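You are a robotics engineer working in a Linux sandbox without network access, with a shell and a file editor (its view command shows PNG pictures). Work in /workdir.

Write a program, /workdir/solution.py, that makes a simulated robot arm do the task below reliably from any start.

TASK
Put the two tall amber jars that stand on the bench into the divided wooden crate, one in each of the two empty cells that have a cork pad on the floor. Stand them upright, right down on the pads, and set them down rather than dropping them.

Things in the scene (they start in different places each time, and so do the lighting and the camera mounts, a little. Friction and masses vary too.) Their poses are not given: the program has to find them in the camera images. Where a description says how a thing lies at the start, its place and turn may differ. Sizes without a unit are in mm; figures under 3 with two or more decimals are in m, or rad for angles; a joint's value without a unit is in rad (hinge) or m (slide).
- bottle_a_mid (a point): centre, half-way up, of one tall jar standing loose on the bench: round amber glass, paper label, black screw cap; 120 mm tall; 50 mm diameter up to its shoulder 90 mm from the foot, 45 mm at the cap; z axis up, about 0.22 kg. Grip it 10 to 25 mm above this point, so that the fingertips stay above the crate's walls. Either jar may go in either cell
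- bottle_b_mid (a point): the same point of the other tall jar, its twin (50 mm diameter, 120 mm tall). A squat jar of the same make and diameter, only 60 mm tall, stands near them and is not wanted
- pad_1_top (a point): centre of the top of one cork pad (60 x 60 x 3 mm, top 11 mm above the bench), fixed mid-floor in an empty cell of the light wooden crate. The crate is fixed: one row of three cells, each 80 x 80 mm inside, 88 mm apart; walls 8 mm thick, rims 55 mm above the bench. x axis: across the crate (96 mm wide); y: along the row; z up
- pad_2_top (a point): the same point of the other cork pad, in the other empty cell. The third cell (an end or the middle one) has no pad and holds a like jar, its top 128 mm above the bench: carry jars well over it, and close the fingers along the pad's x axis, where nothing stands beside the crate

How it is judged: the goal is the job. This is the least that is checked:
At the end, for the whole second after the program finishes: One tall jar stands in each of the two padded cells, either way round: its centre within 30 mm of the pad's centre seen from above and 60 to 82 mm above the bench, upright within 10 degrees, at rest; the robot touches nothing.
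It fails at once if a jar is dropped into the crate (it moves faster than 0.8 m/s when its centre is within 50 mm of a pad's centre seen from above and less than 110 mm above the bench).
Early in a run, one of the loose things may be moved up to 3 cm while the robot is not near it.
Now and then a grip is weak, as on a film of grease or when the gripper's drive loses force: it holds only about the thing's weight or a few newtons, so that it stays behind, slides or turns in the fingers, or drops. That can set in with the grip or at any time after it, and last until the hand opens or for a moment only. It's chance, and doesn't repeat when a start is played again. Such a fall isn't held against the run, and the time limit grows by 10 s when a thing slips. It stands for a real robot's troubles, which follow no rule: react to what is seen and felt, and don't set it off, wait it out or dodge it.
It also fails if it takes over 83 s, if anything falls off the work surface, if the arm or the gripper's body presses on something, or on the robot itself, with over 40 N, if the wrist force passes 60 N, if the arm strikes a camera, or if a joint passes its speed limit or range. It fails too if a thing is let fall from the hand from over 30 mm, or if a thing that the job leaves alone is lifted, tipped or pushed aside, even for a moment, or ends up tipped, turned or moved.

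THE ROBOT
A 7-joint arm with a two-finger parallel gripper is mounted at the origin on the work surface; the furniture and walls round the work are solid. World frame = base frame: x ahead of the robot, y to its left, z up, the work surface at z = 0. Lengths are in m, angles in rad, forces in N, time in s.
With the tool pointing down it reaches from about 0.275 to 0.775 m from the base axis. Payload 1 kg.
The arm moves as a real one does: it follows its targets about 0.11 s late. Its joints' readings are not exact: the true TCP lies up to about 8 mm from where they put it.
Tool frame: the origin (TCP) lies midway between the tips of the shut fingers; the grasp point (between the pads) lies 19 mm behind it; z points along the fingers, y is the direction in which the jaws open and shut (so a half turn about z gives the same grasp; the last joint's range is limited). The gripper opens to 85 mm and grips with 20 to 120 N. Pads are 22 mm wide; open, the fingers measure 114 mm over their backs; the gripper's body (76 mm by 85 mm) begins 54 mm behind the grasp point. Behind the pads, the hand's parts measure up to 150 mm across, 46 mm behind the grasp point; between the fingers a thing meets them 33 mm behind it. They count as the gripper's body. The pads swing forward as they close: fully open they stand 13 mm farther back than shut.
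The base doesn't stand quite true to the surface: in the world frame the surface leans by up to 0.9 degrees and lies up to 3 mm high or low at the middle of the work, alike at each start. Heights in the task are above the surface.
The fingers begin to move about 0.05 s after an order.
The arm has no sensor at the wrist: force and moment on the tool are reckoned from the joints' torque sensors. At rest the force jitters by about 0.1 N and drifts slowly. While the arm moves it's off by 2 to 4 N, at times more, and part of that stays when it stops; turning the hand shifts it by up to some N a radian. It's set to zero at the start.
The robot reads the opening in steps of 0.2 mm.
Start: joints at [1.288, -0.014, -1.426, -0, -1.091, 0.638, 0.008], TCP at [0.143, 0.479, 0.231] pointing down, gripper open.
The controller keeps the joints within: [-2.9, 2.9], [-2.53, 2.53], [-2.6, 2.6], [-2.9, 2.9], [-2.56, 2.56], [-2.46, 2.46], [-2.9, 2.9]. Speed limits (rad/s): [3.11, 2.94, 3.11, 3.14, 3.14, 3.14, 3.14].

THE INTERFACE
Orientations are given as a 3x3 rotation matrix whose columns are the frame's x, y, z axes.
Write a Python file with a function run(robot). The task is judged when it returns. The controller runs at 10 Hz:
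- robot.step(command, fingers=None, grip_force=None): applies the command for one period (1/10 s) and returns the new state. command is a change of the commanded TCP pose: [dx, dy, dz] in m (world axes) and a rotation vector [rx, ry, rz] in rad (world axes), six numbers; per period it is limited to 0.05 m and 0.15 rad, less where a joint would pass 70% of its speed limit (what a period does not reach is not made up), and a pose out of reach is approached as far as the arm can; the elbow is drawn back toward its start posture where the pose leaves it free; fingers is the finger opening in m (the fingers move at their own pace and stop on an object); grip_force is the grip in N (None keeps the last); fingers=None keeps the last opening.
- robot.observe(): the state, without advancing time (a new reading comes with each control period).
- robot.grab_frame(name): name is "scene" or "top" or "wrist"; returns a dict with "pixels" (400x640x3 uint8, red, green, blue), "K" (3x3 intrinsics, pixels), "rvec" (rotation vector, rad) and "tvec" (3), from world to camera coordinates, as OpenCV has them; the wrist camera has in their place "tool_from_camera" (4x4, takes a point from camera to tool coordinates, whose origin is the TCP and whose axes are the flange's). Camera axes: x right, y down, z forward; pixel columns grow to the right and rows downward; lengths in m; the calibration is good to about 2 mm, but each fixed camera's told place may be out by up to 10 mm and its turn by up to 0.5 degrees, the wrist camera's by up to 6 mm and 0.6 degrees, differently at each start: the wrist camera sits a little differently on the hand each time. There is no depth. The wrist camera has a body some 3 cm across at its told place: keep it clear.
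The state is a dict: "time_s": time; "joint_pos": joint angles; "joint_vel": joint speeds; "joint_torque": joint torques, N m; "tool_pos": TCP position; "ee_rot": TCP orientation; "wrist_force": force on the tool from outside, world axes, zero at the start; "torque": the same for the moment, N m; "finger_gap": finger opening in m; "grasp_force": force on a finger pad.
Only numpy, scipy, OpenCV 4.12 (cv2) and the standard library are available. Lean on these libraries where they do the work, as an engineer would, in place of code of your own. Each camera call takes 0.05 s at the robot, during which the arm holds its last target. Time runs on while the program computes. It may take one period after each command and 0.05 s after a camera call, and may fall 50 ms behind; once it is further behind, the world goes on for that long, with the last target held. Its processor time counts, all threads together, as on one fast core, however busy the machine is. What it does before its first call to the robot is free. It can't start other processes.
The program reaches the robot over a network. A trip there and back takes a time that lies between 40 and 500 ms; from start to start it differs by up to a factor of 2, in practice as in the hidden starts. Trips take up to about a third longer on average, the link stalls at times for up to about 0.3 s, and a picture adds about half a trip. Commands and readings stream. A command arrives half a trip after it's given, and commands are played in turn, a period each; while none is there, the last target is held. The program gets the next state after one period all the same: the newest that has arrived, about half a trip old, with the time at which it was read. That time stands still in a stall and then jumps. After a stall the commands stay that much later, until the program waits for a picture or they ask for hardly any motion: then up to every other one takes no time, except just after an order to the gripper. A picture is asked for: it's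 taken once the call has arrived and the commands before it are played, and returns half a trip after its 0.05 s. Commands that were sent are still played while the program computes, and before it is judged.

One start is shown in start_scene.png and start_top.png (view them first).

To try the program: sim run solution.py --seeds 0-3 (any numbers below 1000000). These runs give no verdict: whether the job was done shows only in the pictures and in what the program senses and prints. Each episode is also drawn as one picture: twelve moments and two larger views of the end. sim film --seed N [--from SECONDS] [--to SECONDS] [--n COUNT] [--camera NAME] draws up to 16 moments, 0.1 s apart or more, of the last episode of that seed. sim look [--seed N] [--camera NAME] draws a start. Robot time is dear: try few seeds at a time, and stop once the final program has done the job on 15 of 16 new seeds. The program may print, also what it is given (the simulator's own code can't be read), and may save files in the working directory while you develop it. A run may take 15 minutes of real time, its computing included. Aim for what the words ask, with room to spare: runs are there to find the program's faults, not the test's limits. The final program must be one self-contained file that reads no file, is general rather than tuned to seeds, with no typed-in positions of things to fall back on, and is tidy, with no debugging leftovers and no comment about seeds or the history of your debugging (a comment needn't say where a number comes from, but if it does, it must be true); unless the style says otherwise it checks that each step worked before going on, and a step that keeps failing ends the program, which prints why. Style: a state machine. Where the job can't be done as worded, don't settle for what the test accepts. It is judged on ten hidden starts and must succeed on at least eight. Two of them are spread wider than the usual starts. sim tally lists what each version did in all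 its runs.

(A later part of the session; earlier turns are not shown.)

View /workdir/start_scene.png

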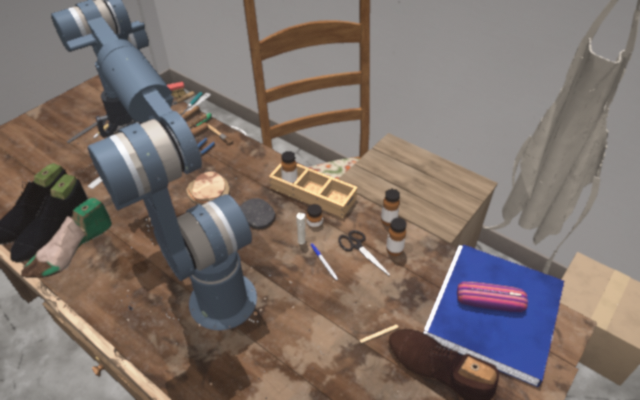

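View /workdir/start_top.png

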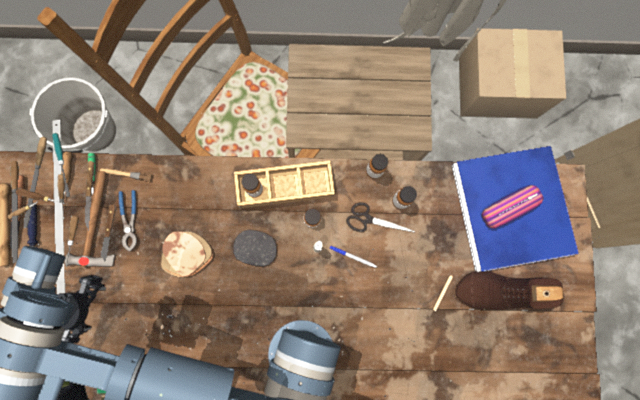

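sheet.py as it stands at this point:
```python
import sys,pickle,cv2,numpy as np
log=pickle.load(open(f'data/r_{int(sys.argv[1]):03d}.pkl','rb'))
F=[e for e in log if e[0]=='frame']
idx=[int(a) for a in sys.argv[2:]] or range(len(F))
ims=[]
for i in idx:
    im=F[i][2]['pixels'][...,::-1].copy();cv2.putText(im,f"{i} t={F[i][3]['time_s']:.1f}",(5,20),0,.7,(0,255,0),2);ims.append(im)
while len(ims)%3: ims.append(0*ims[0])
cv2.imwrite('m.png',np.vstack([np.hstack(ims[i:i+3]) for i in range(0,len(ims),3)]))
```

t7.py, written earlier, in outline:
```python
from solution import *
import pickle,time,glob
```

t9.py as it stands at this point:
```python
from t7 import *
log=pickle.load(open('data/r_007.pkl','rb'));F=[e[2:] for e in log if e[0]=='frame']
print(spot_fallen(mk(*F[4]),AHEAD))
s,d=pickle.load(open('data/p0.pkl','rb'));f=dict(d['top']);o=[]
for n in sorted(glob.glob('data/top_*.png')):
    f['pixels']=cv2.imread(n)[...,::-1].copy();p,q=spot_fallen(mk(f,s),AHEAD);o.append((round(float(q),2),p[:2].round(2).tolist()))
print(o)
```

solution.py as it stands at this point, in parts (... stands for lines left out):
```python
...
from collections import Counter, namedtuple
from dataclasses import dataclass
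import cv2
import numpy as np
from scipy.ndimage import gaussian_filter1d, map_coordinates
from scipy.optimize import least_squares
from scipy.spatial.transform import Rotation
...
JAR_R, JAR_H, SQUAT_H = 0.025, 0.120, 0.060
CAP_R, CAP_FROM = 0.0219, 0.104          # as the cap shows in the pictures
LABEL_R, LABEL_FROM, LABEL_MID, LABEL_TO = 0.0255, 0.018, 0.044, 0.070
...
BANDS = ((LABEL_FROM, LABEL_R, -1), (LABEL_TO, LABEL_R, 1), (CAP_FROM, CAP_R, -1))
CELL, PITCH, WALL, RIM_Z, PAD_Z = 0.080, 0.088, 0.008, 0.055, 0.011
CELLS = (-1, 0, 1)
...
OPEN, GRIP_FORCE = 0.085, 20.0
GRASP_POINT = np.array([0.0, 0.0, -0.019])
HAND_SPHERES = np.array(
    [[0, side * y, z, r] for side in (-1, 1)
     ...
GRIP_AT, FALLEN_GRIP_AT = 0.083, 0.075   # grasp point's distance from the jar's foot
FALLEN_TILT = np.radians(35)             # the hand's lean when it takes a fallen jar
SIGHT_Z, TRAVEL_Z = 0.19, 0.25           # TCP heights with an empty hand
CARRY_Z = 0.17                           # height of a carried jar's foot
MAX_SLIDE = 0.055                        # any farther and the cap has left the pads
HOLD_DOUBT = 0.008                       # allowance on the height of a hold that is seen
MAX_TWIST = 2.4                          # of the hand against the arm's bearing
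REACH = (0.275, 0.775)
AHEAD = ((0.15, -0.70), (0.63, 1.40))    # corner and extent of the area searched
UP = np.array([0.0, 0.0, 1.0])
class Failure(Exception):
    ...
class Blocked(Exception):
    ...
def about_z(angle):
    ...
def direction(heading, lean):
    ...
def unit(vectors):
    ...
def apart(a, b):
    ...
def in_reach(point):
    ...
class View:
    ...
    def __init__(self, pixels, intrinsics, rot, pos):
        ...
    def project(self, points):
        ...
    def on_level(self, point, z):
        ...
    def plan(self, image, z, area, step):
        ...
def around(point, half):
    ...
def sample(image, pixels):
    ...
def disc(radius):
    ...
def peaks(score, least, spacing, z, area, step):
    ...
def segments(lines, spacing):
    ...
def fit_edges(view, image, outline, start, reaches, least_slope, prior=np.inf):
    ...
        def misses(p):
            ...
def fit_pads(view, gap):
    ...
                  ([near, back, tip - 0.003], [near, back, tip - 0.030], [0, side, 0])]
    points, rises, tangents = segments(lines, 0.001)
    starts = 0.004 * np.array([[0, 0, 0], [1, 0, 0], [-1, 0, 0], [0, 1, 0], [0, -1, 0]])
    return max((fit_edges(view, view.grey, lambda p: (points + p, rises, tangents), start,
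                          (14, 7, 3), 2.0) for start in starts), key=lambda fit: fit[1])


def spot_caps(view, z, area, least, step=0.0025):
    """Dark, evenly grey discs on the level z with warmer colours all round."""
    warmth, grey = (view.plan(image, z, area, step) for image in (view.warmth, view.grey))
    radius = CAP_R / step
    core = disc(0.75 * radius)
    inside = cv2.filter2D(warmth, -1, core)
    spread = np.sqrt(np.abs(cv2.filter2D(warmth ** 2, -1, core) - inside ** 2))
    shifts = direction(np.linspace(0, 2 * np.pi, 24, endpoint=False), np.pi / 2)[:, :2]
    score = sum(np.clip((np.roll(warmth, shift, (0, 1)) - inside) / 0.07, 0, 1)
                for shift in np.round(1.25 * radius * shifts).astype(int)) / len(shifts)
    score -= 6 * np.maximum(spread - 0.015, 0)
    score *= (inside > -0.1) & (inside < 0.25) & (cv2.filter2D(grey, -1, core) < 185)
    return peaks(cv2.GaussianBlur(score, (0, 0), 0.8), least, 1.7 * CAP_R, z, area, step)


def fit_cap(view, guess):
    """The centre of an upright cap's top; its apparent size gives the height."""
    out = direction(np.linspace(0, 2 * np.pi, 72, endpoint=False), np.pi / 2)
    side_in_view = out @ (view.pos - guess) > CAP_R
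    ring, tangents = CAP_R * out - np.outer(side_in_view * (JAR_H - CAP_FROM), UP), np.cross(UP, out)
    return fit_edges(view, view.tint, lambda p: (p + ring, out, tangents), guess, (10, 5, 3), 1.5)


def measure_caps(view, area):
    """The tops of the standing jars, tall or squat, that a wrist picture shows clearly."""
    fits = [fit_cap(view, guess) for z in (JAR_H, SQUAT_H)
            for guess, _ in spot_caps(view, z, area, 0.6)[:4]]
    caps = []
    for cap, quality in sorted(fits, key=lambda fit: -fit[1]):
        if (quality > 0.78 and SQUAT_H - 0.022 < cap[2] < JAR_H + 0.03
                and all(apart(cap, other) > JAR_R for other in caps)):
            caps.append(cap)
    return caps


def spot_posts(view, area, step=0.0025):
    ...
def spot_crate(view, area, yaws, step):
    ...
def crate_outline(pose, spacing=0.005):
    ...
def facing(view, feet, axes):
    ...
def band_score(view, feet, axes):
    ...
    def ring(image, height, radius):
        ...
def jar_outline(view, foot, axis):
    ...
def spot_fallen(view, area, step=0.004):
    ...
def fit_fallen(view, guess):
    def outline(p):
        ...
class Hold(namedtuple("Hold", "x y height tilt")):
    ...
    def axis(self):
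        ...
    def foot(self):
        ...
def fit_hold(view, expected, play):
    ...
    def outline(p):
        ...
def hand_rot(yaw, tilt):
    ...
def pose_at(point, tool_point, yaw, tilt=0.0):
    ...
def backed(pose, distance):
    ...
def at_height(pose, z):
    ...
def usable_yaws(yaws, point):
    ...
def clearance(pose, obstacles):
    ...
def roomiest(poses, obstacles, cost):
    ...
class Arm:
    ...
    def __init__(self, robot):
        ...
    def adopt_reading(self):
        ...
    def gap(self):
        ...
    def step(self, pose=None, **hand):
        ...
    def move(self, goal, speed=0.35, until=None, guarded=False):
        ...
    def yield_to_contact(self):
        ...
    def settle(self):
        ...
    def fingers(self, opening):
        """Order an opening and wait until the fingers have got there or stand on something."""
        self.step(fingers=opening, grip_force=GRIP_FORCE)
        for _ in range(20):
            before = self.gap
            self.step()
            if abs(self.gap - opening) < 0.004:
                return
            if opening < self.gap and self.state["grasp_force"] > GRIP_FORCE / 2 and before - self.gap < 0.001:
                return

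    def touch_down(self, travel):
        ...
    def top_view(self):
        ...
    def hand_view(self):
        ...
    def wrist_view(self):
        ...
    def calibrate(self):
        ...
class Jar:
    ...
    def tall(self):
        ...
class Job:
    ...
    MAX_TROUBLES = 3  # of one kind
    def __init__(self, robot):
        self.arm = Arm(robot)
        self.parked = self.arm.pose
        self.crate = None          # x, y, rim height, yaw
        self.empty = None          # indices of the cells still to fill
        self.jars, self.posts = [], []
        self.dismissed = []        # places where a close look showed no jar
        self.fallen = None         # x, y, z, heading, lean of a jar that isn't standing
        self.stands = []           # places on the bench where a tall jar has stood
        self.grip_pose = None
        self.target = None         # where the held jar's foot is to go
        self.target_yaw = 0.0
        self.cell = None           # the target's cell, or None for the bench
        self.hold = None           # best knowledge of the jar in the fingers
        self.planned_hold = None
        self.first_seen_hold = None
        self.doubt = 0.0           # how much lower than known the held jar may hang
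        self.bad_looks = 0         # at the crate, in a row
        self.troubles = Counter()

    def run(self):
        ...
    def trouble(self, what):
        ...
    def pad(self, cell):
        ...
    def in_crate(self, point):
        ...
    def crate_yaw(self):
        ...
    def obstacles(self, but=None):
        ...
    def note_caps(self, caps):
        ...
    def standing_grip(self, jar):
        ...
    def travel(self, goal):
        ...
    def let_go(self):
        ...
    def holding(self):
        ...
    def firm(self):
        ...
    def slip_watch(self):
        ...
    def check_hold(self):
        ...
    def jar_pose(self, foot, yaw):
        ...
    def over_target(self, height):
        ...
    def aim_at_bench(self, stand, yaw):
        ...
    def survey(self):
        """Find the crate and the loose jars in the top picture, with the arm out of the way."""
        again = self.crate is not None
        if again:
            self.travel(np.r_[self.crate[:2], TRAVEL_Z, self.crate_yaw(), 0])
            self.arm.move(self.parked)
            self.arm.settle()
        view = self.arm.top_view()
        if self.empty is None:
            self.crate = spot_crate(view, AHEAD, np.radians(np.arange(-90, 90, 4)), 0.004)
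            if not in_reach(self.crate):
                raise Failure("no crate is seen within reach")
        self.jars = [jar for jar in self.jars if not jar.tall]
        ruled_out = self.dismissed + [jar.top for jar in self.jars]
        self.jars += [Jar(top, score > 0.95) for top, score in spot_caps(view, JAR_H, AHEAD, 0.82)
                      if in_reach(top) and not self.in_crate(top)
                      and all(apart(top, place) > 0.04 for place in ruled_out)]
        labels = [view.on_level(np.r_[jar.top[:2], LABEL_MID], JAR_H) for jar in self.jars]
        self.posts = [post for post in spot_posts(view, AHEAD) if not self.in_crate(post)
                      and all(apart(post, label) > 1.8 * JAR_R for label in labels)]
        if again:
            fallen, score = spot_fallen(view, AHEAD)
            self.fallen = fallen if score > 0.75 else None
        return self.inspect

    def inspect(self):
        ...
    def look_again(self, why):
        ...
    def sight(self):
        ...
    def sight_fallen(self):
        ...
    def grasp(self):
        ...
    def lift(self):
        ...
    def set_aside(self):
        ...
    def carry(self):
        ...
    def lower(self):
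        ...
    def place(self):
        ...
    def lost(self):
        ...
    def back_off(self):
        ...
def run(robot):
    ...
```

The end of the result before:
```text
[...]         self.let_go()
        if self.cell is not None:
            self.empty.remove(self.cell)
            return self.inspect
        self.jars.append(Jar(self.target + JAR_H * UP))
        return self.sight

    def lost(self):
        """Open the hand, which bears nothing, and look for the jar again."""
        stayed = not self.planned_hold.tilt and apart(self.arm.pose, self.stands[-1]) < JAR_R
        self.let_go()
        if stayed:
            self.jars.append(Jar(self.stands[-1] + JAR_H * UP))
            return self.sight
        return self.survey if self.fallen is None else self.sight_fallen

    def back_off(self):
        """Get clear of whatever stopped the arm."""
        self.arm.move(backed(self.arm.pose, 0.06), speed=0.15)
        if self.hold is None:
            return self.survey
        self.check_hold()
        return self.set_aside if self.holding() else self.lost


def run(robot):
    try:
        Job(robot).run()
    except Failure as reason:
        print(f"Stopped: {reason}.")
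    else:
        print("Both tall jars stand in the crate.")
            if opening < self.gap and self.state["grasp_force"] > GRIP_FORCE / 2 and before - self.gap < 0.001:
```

```bash
cd /workdir; python3 - <<'E'
s=open('solution.py').read()
def rep(a,b):
    global s
    assert a in s,a
    s=s.replace(a,b)
rep('''            if abs(self.gap - opening) < 0.004:
                return
            if opening < self.gap and self.state["grasp_force"] > GRIP_FORCE / 2 and before - self.gap < 0.001:
                return
''','''            pressing = self.state["grasp_force"] > GRIP_FORCE / 2 and before - self.gap < 0.001
            if abs(self.gap - opening) < 0.004 or (opening < self.gap and pressing):
                return
''')
rep("ruled_out = self.dismissed + [jar.top for jar in self.jars]","ruled_out = self.dismissed + [view.on_level(jar.top, JAR_H) for jar in self.jars]")
rep('''        if again:
            fallen, score''','''        if self.stands:
            fallen, score''')
rep('''        again = self.crate is not None
        if again:
''','''        if self.crate is not None:
''')
rep("        self.jars, self.posts = [], []\n","        self.jars = []             # standing loose on the bench\n        self.posts = []            # other things to keep the hand clear of\n")
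open('solution.py','w').write(s)
E
sim run solution.py --seeds 100-107 | grep -v -E ' s  (survey|inspect|sight|grasp|lift|carry|lower|place)$'
```

```text
seed 100: ran (39.26 s, 1.14 s of it while the program computed)
  peaks (forces smoothed over 0.04 s; joint_speed as a share of its limit): {'wrist_N': 15.09, 'joint_speed': 0.31}
  printed:
    Both tall jars stand in the crate.
seed 101: ran (36.0 s, 1.1 s of it while the program computed)
  peaks (forces smoothed over 0.04 s; joint_speed as a share of its limit): {'wrist_N': 17.43, 'joint_speed': 0.25}
  printed:
    Both tall jars stand in the crate.
seed 102: ran (38.57 s, 1.21 s of it while the program computed)
  peaks (forces smoothed over 0.04 s; joint_speed as a share of its limit): {'wrist_N': 16.66, 'joint_speed': 0.27}
  printed:
    Both tall jars stand in the crate.
seed 103: ran (34.4 s, 0.88 s of it while the program computed)
  peaks (forces smoothed over 0.04 s; joint_speed as a share of its limit): {'wrist_N': 14.05, 'joint_speed': 0.35}
  printed:
    Both tall jars stand in the crate.
seed 104: ran (39.13 s, 1.23 s of it while the program computed)
  peaks (forces smoothed over 0.04 s; joint_speed as a share of its limit): {'wrist_N': 13.22, 'joint_speed': 0.3}
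  printed:
             a jar that should stand in the crate is not seen upright there
             a jar that should stand in the crate is not seen upright there
             a jar that should stand in the crate is not seen upright there
    Both tall jars stand in the crate.
seed 105: ran (47.95 s, 1.27 s of it while the program computed)
  peaks (forces smoothed over 0.04 s; joint_speed as a share of its limit): {'wrist_N': 13.94, 'joint_speed': 0.35}
  printed:
             the jar slipped as it was lifted
             the jar reached its level, but no firm touch was felt
    Both tall jars stand in the crate.
seed 106: ran (37.85 s, 1.15 s of it while the program computed)
  peaks (forces smoothed over 0.04 s; joint_speed as a share of its limit): {'wrist_N': 15.7, 'joint_speed': 0.26}
  printed:
    Both tall jars stand in the crate.
seed 107: ran (40.38 s, 1.14 s of it while the program computed)
  peaks (forces smoothed over 0.04 s; joint_speed as a share of its limit): {'wrist_N': 15.4, 'joint_speed': 0.28}
  printed:
    Both tall jars stand in the crate.
seed 100 drawn, picture: /workdir/pics/film_25_100.png
seed 101 drawn, picture: /workdir/pics/film_25_101.png
seed 102 drawn, picture: /workdir/pics/film_25_102.png
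seed 103 drawn, picture: /workdir/pics/film_25_103.png
seed 104 drawn, picture: /workdir/pics/film_25_104.png
seed 105 drawn, picture: /workdir/pics/film_25_105.png
seed 106 drawn, picture: /workdir/pics/film_25_106.png
seed 107 drawn, picture: /workdir/pics/film_25_107.png
8 run
```

```bash
cd /workdir; cat > stop.py <<'E'

class Job(Job):
    pass
E
cat solution.py wrap.py > dev.py; sim run dev.py --seeds 104; python3 sheet.py 12
```

View /workdir/m.png

```text
seed 104: ran (39.23 s, 1.15 s of it while the program computed)
  peaks (forces smoothed over 0.04 s; joint_speed as a share of its limit): {'wrist_N': 13.25, 'joint_speed': 0.3}
  printed:
      0.0 s  survey
      0.0 s  inspect
      3.2 s  sight
      5.1 s  grasp
      7.8 s  lift
      8.6 s  carry
     11.0 s  lower
     12.3 s  place
     16.2 s  inspect
             a jar that should stand in the crate is not seen upright there
     18.2 s  inspect
             a jar that should stand in the crate is not seen upright there
     19.2 s  inspect
             a jar that should stand in the crate is not seen upright there
     20.4 s  inspect
     21.7 s  sight
     24.7 s  grasp
     27.2 s  lift
     28.1 s  carry
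     31.1 s  lower
     32.4 s  place
     35.9 s  inspect
    Both tall jars stand in the crate.
    saved data/r_012.pkl
seed 104 drawn, picture: /workdir/pics/film_26_104.png
1 run
```

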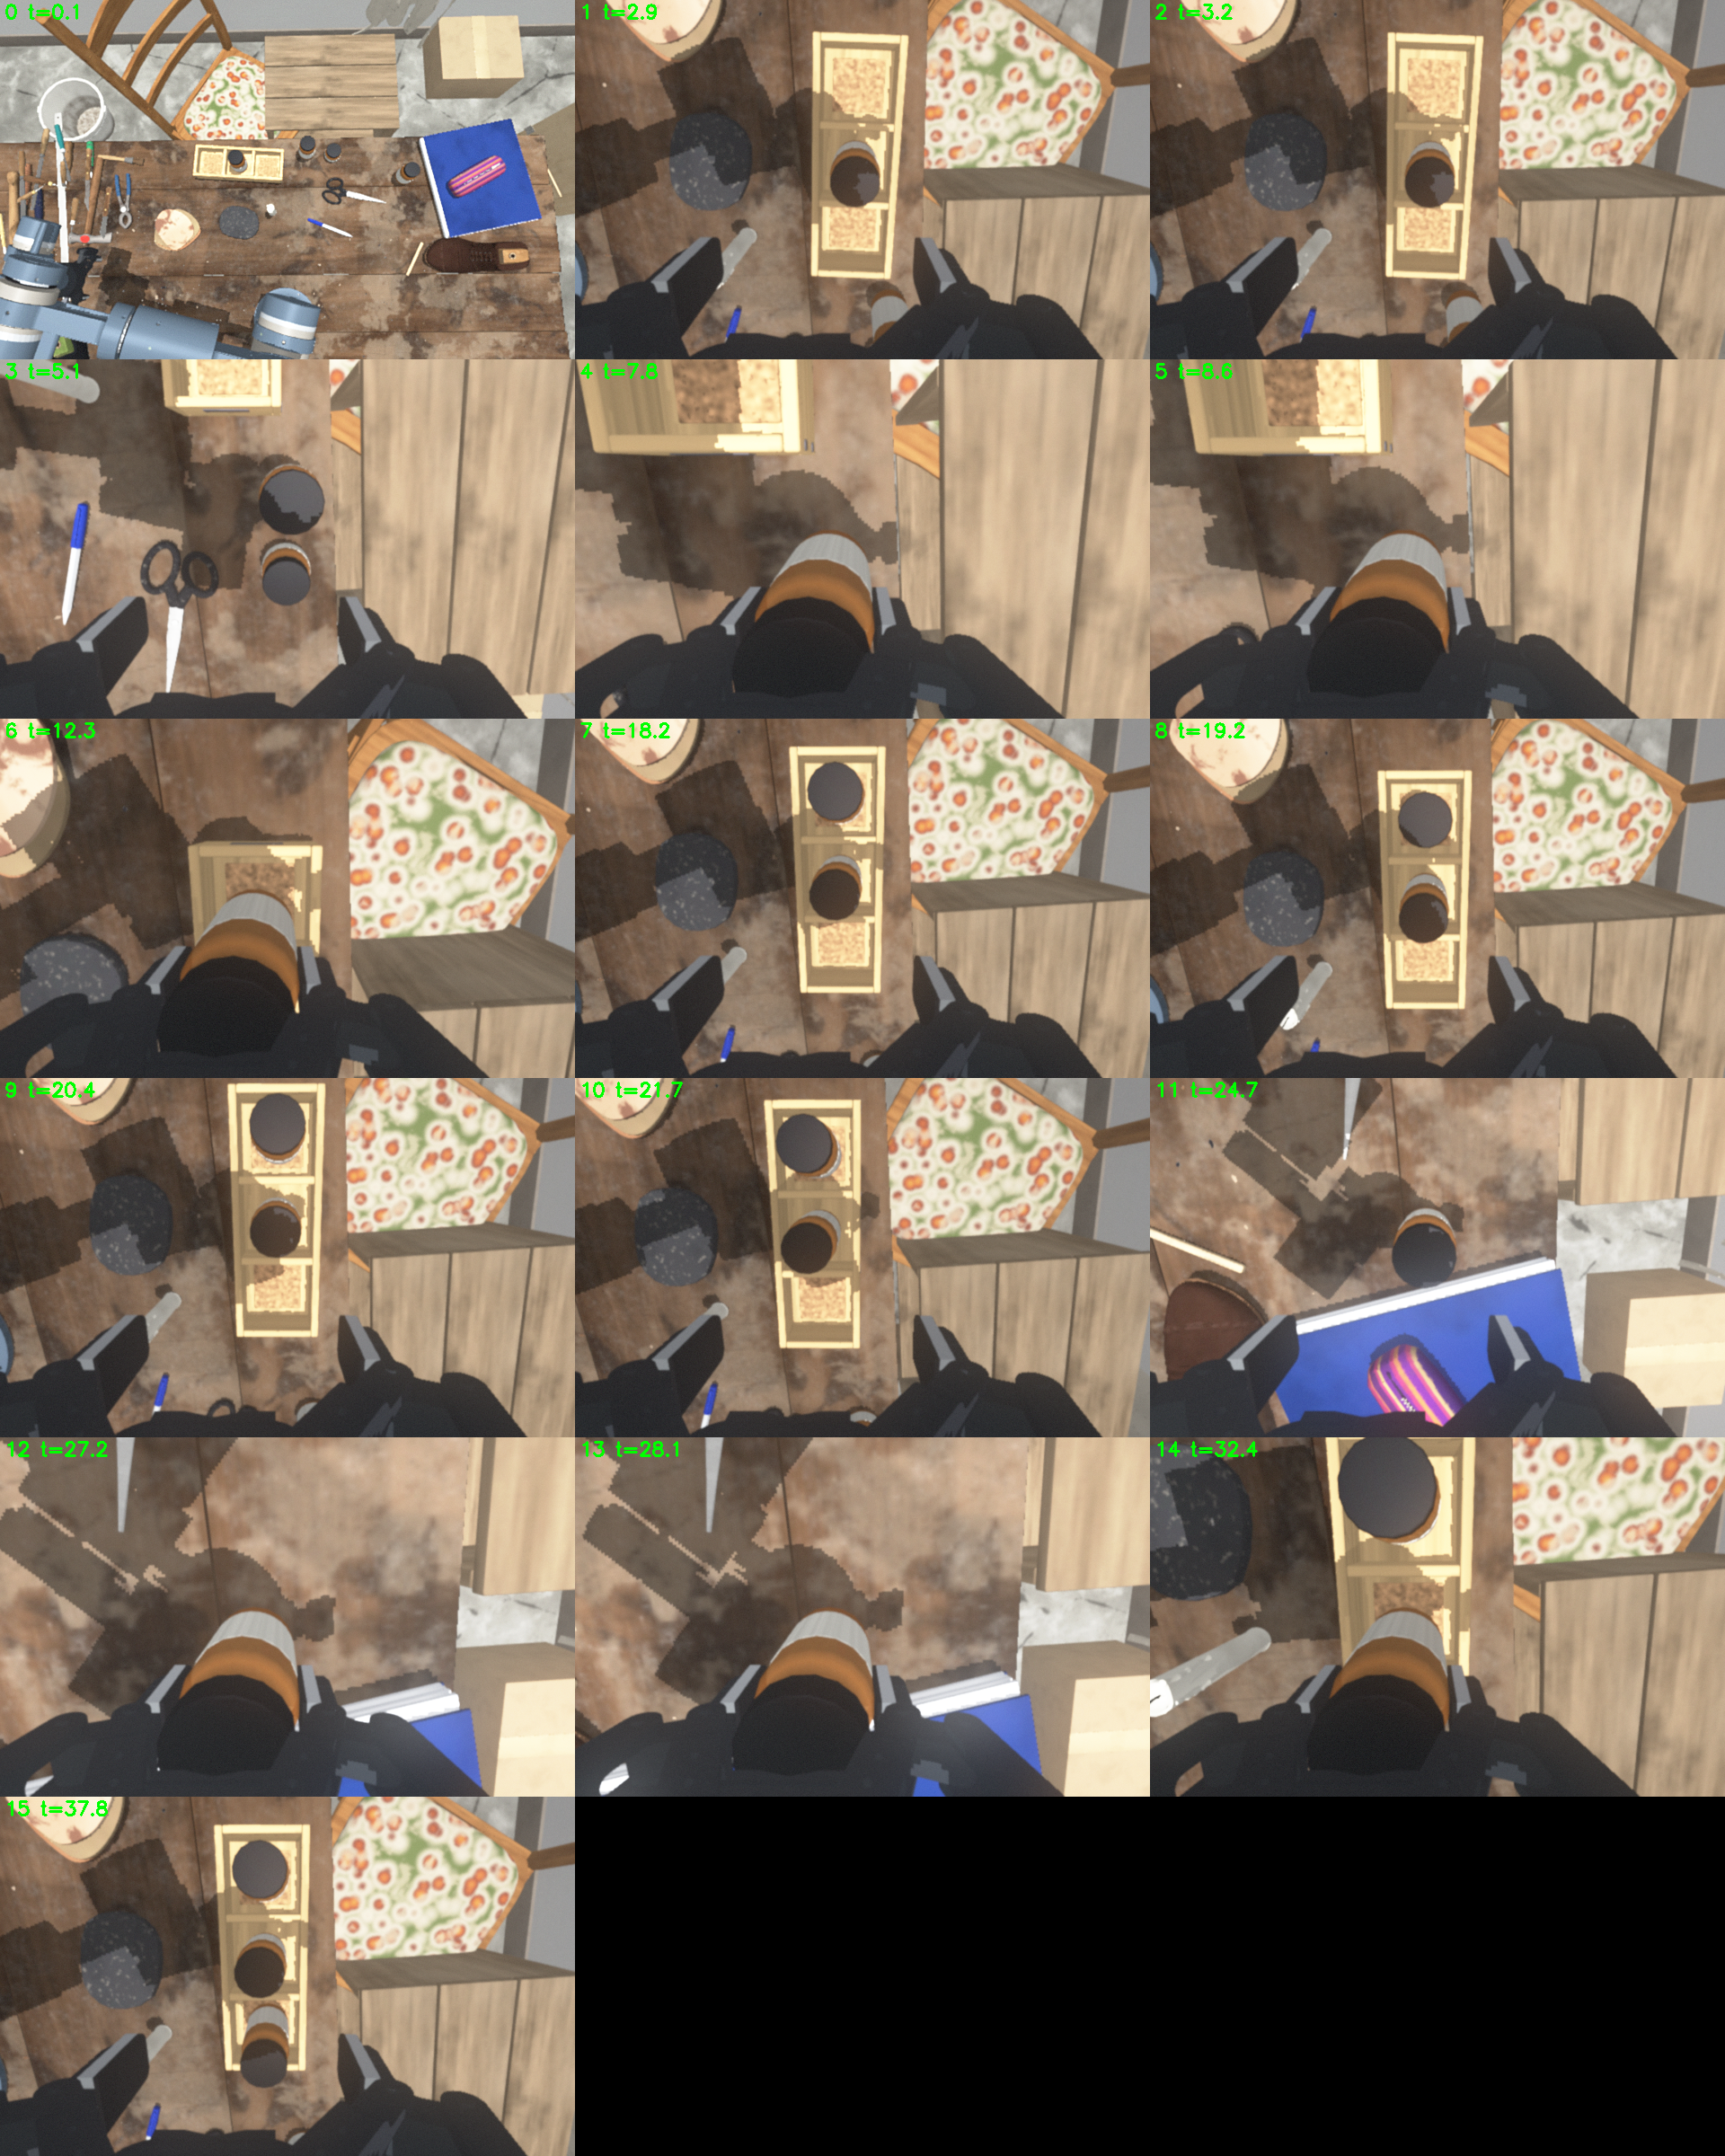

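```bash
cd /workdir; cp solution.py old.py; python3 - <<'E'
s=open('solution.py').read()
a=s.index('def spot_caps');b=s.index('def measure_caps')
s=s[:a]+'''def spot_caps(view, z, area, least, step=0.0025):
    """Dark, evenly tinted discs on the level z, with warmer or much lighter things all round."""
    tint, warmth, grey = (view.plan(image, z, area, step) for image in (view.tint, view.warmth, view.grey))
    radius = CAP_R / step
    own_tint, own_warmth, own_grey, own_square = (cv2.filter2D(image, -1, disc(0.75 * radius))
                                                  for image in (tint, warmth, grey, tint ** 2))
    shifts = direction(np.linspace(0, 2 * np.pi, 24, endpoint=False), np.pi / 2)[:, :2]
    score = np.zeros_like(grey)
    for shift in np.round(1.25 * radius * shifts).astype(int):
        warmer = (np.roll(warmth, shift, (0, 1)) - own_warmth) / 0.07
        lighter = (np.roll(grey, shift, (0, 1)) - own_grey - 30) / 40
        score += np.clip(np.maximum(warmer, lighter), 0, 1) / len(shifts)
    spread = np.sqrt(np.abs(own_square - own_tint ** 2))
    score -= 0.04 * np.maximum(spread - 3, 0)
    score *= (own_warmth > -0.1) & (own_warmth < 0.3) & (own_grey < 185)
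    return peaks(cv2.GaussianBlur(score, (0, 0), 0.8), least, 1.7 * CAP_R, z, area, step)


def fit_cap(view, guess):
    """The centre of an upright cap's top; its apparent size gives the height."""
    out = direction(np.linspace(0, 2 * np.pi, 72, endpoint=False), np.pi / 2)
    side_in_view = out @ (view.pos - guess) > CAP_R
    ring, tangents = CAP_R * out - np.outer(side_in_view * (JAR_H - CAP_FROM), UP), np.cross(UP, out)
    face = view.project(guess + 0.6 * CAP_R * out)
    unlike = (np.abs(view.tint - np.median(sample(view.tint, face)))
              + 0.3 * np.maximum(view.grey - sample(view.grey, face).max(), 0))
    return fit_edges(view, unlike, lambda p: (p + ring, out, tangents), guess, (10, 5, 3), 1.5)


'''+s[b:]
open('solution.py','w').write(s)
E
cat > t10.py <<'E'
from t7 import *
import old,solution
for n in sorted(glob.glob('data/r_*.pkl')):
    log=pickle.load(open(n,'rb'));F=[e[2:] for e in log if e[0]=='frame']
    f,s=F[1];T=f['tool_from_camera'];off,q=fit_pads(View(f['pixels'],f['K'],T[:3,:3],T[:3,3]),s['finger_gap']);cp=T[:3,3]-off
    for k,(f,s) in enumerate(F):
        if 'rvec' in f: print(n,'top',[(round(q,2)) for p,q in spot_caps(mk(f,s),JAR_H,AHEAD,.8) if in_reach(p)]);continue
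        if s['finger_gap']<.08 or s['tool_pos'][2]<.18: continue
        v=mk(f,s,cp);A=around(s['tool_pos'],.17);o=old.measure_caps(v,A);c=measure_caps(v,A)
        sp=[x for z in(.12,.06) for x in spot_caps(v,z,A,.5)]
        print('  ',k,len(o),len(c),['z%.0f q%.2f s%.2f d%.1f'%(p[2]*1000,fit_cap(v,p)[1],max(q for g,q in sp if apart(g,p)<.03),min([(1000*(p[2]-x[2])) for x in o if apart(x,p)<.01] or [99])) for p in c],'' if len(o)==len(c) else '<<<')
s,d=pickle.load(open('data/p0.pkl','rb'));f=dict(d['top'])
for n in sorted(glob.glob('data/top_*.png')):
    f['pixels']=cv2.imread(n)[...,::-1].copy();v=mk(f,s)
    print(n,[(round(q,2),*p[:2].round(2).tolist()) for p,q in spot_caps(v,JAR_H,AHEAD,.82) if in_reach(p)])
E
python3 t10.py
```

```text
data/r_000.pkl top [1.0, 1.0, 1.0, 0.99, 0.8]
   1 1 1 ['z120 q1.00 s1.00 d1.2'] 
   2 2 2 ['z118 q1.00 s0.99 d0.6', 'z57 q1.00 s0.98 d1.3'] 
   8 2 2 ['z122 q1.00 s0.98 d0.9', 'z118 q1.00 s0.97 d1.2'] 
   9 2 2 ['z119 q1.00 s0.98 d0.7', 'z61 q1.00 s1.00 d2.1'] 
   10 1 1 ['z121 q1.00 s0.99 d0.7'] 
   16 2 2 ['z123 q1.00 s0.99 d0.3', 'z125 q1.00 s0.99 d0.7'] 
data/r_001.pkl top [1.0, 1.0, 0.99, 0.99]
   1 1 1 ['z120 q1.00 s0.99 d0.6'] 
   2 1 1 ['z116 q1.00 s1.00 d0.7'] 
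   8 2 2 ['z120 q1.00 s1.00 d0.6', 'z122 q1.00 s0.99 d0.5'] 
   9 1 1 ['z59 q1.00 s1.00 d0.9'] 
   10 1 1 ['z122 q1.00 s0.99 d0.5'] 
   16 2 2 ['z124 q1.00 s1.00 d0.6', 'z124 q1.00 s0.99 d0.5'] 
data/r_002.pkl top [1.0, 1.0, 1.0, 1.0]
   1 1 1 ['z121 q1.00 s0.98 d1.6'] 
   2 2 2 ['z116 q1.00 s1.00 d0.7', 'z57 q1.00 s0.99 d1.6'] 
   8 1 1 ['z121 q1.00 s1.00 d0.9'] 
   9 2 2 ['z117 q1.00 s0.98 d0.5', 'z57 q1.00 s1.00 d0.4'] 
   10 2 2 ['z119 q1.00 s0.99 d0.0', 'z56 q1.00 s0.77 d1.6'] 
   16 3 3 ['z122 q1.00 s0.99 d0.9', 'z121 q1.00 s0.94 d1.0', 'z123 q0.96 s0.99 d0.6'] 
data/r_003.pkl top [1.0, 1.0, 1.0, 0.99, 0.84, 0.81]
   1 1 1 ['z121 q1.00 s0.99 d1.4'] 
   2 1 1 ['z58 q1.00 s1.00 d1.4'] 
   3 1 2 ['z121 q1.00 s0.99 d0.8', 'z119 q1.00 s0.79 d99.0'] <<<
   9 1 1 ['z122 q1.00 s0.99 d0.3'] 
   10 1 1 ['z122 q0.92 s0.99 d0.6'] 
   16 3 3 ['z123 q1.00 s0.99 d0.4', 'z121 q1.00 s0.99 d1.2', 'z123 q1.00 s0.97 d0.5'] 
data/r_004.pkl top [1.0, 1.0, 1.0, 0.99]
   1 1 1 ['z123 q0.96 s0.98 d1.7'] 
   2 1 1 ['z118 q1.00 s1.00 d1.1'] 
   8 2 2 ['z121 q1.00 s0.99 d0.9', 'z123 q0.94 s0.89 d0.6'] 
   9 2 2 ['z119 q1.00 s0.99 d0.7', 'z60 q1.00 s0.99 d1.2'] 
   15 2 2 ['z122 q0.99 s0.99 d0.5', 'z126 q0.99 s0.98 d1.0'] 
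data/r_005.pkl top [1.0, 1.0, 0.99, 0.99, 0.83, 0.83]
   1 0 1 ['z120 q1.00 s0.89 d99.0'] <<<
   2 1 1 ['z116 q1.00 s1.00 d0.1'] 
   8 2 2 ['z118 q1.00 s0.99 d1.0', 'z122 q1.00 s0.99 d0.5'] 
   9 2 2 ['z119 q1.00 s1.00 d-0.0', 'z59 q1.00 s0.99 d0.0'] 
   15 1 1 ['z122 q0.96 s0.91 d0.7'] 
data/r_006.pkl top [1.0, 1.0, 1.0, 0.99]
   1 1 1 ['z118 q1.00 s0.99 d1.3'] 
   2 1 1 ['z118 q1.00 s1.00 d1.5'] 
   3 2 2 ['z118 q1.00 s1.00 d0.7', 'z117 q1.00 s0.98 d0.3'] 
   7 2 2 ['z119 q1.00 s1.00 d2.1', 'z123 q1.00 s0.99 d0.9'] 
   8 2 2 ['z120 q1.00 s1.00 d0.9', 'z58 q1.00 s0.99 d1.2'] 
   12 3 3 ['z119 q1.00 s1.00 d2.0', 'z123 q1.00 s1.00 d0.8', 'z123 q1.00 s0.96 d1.4'] 
data/r_007.pkl top [1.0, 1.0, 0.99, 0.99]
   1 1 1 ['z120 q1.00 s0.99 d1.4'] 
   2 1 1 ['z121 q1.00 s1.00 d1.8'] 
   3 1 1 ['z116 q1.00 s1.00 d0.6'] 
data/r_007.pkl top [1.0, 0.99, 0.99, 0.84]
   5 1 1 ['z120 q1.00 s0.99 d1.2'] 
   6 1 1 ['z56 q1.00 s0.94 d1.2'] 
   7 1 1 ['z116 q1.00 s1.00 d0.7'] 
   11 2 2 ['z121 q1.00 s0.99 d0.8', 'z120 q1.00 s0.99 d1.0'] 
data/r_008.pkl top [1.0, 1.0, 0.99, 0.99]
   1 1 1 ['z121 q1.00 s1.00 d1.6'] 
   2 1 1 ['z122 q1.00 s1.00 d1.7'] 
   3 1 1 ['z116 q1.00 s1.00 d0.6'] 
data/r_008.pkl top [1.0, 0.99, 0.99, 0.83]
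   5 1 1 ['z120 q1.00 s0.99 d0.9'] 
   6 0 0 [] 
   7 1 1 ['z117 q1.00 s1.00 d0.6'] 
data/r_009.pkl top [1.0, 1.0, 1.0, 1.0]
   1 1 1 ['z120 q1.00 s0.98 d1.4'] 
   2 1 1 ['z120 q1.00 s0.97 d1.6'] 
   3 2 2 ['z116 q1.00 s0.99 d1.1', 'z57 q1.00 s0.99 d1.9'] 
data/r_009.pkl top [1.0, 1.0, 1.0]
   5 1 1 ['z120 q1.00 s0.98 d1.5'] 
   6 0 0 [] 
   7 2 2 ['z117 q1.00 s1.00 d1.2', 'z56 q1.00 s0.99 d1.0'] 
data/r_010.pkl top [1.0, 0.99, 0.99, 0.97]
   1 2 2 ['z119 q1.00 s0.99 d1.1', 'z51 q1.00 s0.86 d2.1'] 
   2 2 2 ['z119 q1.00 s0.99 d1.2', 'z51 q1.00 s0.79 d2.0'] 
   3 1 1 ['z57 q1.00 s1.00 d7.2'] 
   4 2 2 ['z117 q1.00 s1.00 d0.4', 'z56 q1.00 s1.00 d1.2'] 
   8 3 3 ['z124 q1.00 s1.00 d1.0', 'z119 q1.00 s1.00 d0.8', 'z49 q1.00 s0.79 d1.6'] 
   9 1 1 ['z120 q1.00 s1.00 d0.7'] 
   13 4 4 ['z124 q1.00 s1.00 d0.9', 'z118 q1.00 s1.00 d0.9', 'z122 q1.00 s0.97 d1.0', 'z49 q1.00 s0.78 d1.8'] 
data/r_011.pkl top [1.0, 1.0, 1.0, 1.0]
   1 1 1 ['z117 q1.00 s1.00 d1.2'] 
   2 1 1 ['z117 q1.00 s0.99 d1.1'] 
   3 3 3 ['z119 q1.00 s1.00 d0.1', 'z119 q1.00 s0.98 d1.3', 'z59 q1.00 s0.96 d1.8'] 
   8 3 3 ['z118 q1.00 s1.00 d0.2', 'z118 q1.00 s0.99 d1.3', 'z58 q1.00 s0.96 d1.9'] 
   11 3 3 ['z118 q1.00 s1.00 d0.3', 'z119 q1.00 s0.98 d1.3', 'z59 q1.00 s0.95 d1.8'] 
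   15 2 2 ['z123 q1.00 s1.00 d1.4', 'z117 q1.00 s0.99 d1.1'] 
   16 2 2 ['z120 q1.00 s1.00 d0.9', 'z60 q1.00 s0.99 d2.2'] 
   20 3 3 ['z117 q1.00 s0.99 d0.9', 'z123 q1.00 s0.99 d1.5', 'z123 q1.00 s0.97 d2.0'] 
data/r_012.pkl top [1.0, 1.0, 0.99, 0.99, 0.81]
   1 1 1 ['z123 q1.00 s0.91 d1.5'] 
   2 1 1 ['z123 q1.00 s0.92 d1.8'] 
   3 2 2 ['z118 q1.00 s1.00 d0.7', 'z58 q1.00 s0.99 d1.7'] 
   7 2 2 ['z124 q1.00 s1.00 d1.6', 'z123 q1.00 s0.93 d0.9'] 
   8 1 2 ['z126 q1.00 s0.99 d2.4', 'z122 q1.00 s0.94 d99.0'] <<<
   9 1 2 ['z125 q1.00 s0.99 d1.7', 'z123 q1.00 s0.94 d99.0'] <<<
   10 2 2 ['z125 q1.00 s1.00 d1.7', 'z122 q1.00 s0.98 d0.6'] 
   11 1 1 ['z121 q0.97 s0.98 d0.5'] 
   15 3 3 ['z124 q1.00 s1.00 d1.5', 'z126 q1.00 s0.99 d1.8', 'z122 q1.00 s0.97 d0.6'] 
data/top_10.png [(1.0, 0.45, -0.06), (0.99, 0.47, -0.16), (0.99, 0.41, 0.2), (0.99, 0.43, -0.26), (0.83, 0.77, 0.1)]
data/top_20.png [(1.0, 0.47, -0.16), (1.0, 0.48, -0.24), (0.99, 0.43, -0.32), (0.99, 0.43, 0.14), (0.86, 0.27, 0.46)]
data/top_21.png [(1.0, 0.41, 0.34), (1.0, 0.44, -0.34), (0.99, 0.4, 0.04), (0.99, 0.43, -0.19)]
data/top_22.png [(1.0, 0.44, -0.3), (0.99, 0.45, -0.22), (0.99, 0.44, 0.16), (0.98, 0.43, -0.06)]
data/top_23.png [(1.0, 0.44, -0.28), (1.0, 0.44, 0.38), (0.99, 0.48, -0.13), (0.98, 0.46, -0.03)]
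data/top_24.png [(1.0, 0.43, -0.03), (1.0, 0.49, -0.19), (0.99, 0.44, -0.3), (0.99, 0.46, 0.15)]
data/top_25.png [(1.0, 0.44, -0.24), (0.99, 0.44, -0.07), (0.99, 0.44, 0.15), (0.97, 0.36, -0.03)]
data/top_26.png [(1.0, 0.4, -0.05), (0.99, 0.48, -0.22), (0.99, 0.41, 0.35), (0.99, 0.47, -0.05)]
data/top_27.png [(1.0, 0.46, -0.16), (0.99, 0.42, -0.32), (0.99, 0.43, 0.15), (0.97, 0.45, -0.22)]
data/top_28.png [(1.0, 0.44, -0.19), (1.0, 0.46, 0.33), (1.0, 0.47, -0.29), (0.99, 0.4, 0.01)]
data/top_29.png [(1.0, 0.42, -0.3), (1.0, 0.44, -0.11), (0.99, 0.43, 0.28), (0.98, 0.45, -0.22), (0.86, 0.16, 0.69), (0.82, 0.26, 0.45)]
data/top_30.png [(1.0, 0.5, -0.12), (0.99, 0.44, -0.24), (0.99, 0.44, 0.06), (0.99, 0.45, -0.3), (0.88, 0.77, 0.06)]
data/top_31.png [(1.0, 0.46, -0.12), (0.99, 0.44, -0.32), (0.99, 0.48, -0.03), (0.99, 0.42, 0.31), (0.82, 0.76, 0.08)]
data/top_32.png [(1.0, 0.46, -0.13), (1.0, 0.4, 0.22), (0.99, 0.4, -0.22), (0.98, 0.44, -0.05), (0.85, 0.23, 0.51)]
data/top_33.png [(1.0, 0.46, -0.28), (1.0, 0.44, -0.13), (0.99, 0.38, 0.3), (0.98, 0.41, -0.03), (0.97, 0.16, 0.52)]
data/top_34.png [(1.0, 0.42, 0.24), (1.0, 0.48, -0.15), (1.0, 0.5, -0.24), (0.99, 0.48, -0.31), (0.85, 0.15, 0.69)]
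data/top_35.png [(1.0, 0.4, -0.29), (1.0, 0.43, -0.21), (1.0, 0.46, 0.1), (0.99, 0.44, -0.1), (0.84, 0.77, 0.07)]
data/top_36.png [(1.0, 0.45, -0.19), (1.0, 0.43, -0.32), (0.99, 0.42, 0.28), (0.99, 0.46, -0.1)]
data/top_37.png [(1.0, 0.42, 0.24), (1.0, 0.44, -0.36), (1.0, 0.38, -0.28), (1.0, 0.4, -0.06)]
data/top_38.png [(1.0, 0.46, -0.23), (1.0, 0.37, -0.39), (0.99, 0.43, -0.02), (0.99, 0.43, -0.14), (0.85, 0.15, -0.58)]
data/top_39.png [(0.99, 0.48, -0.17), (0.99, 0.48, 0.05), (0.99, 0.42, 0.27), (0.99, 0.48, -0.3)]
data/top_40.png [(1.0, 0.44, -0.36), (1.0, 0.39, -0.04), (1.0, 0.48, -0.12), (0.99, 0.46, 0.25), (0.83, 0.24, 0.58)]
data/top_41.png [(1.0, 0.39, -0.28), (1.0, 0.43, -0.1), (0.99, 0.45, 0.25), (0.97, 0.43, -0.35)]
data/top_42.png [(1.0, 0.4, -0.29), (1.0, 0.46, -0.12), (0.99, 0.44, 0.13), (0.99, 0.36, -0.06), (0.85, 0.24, 0.6)]
```

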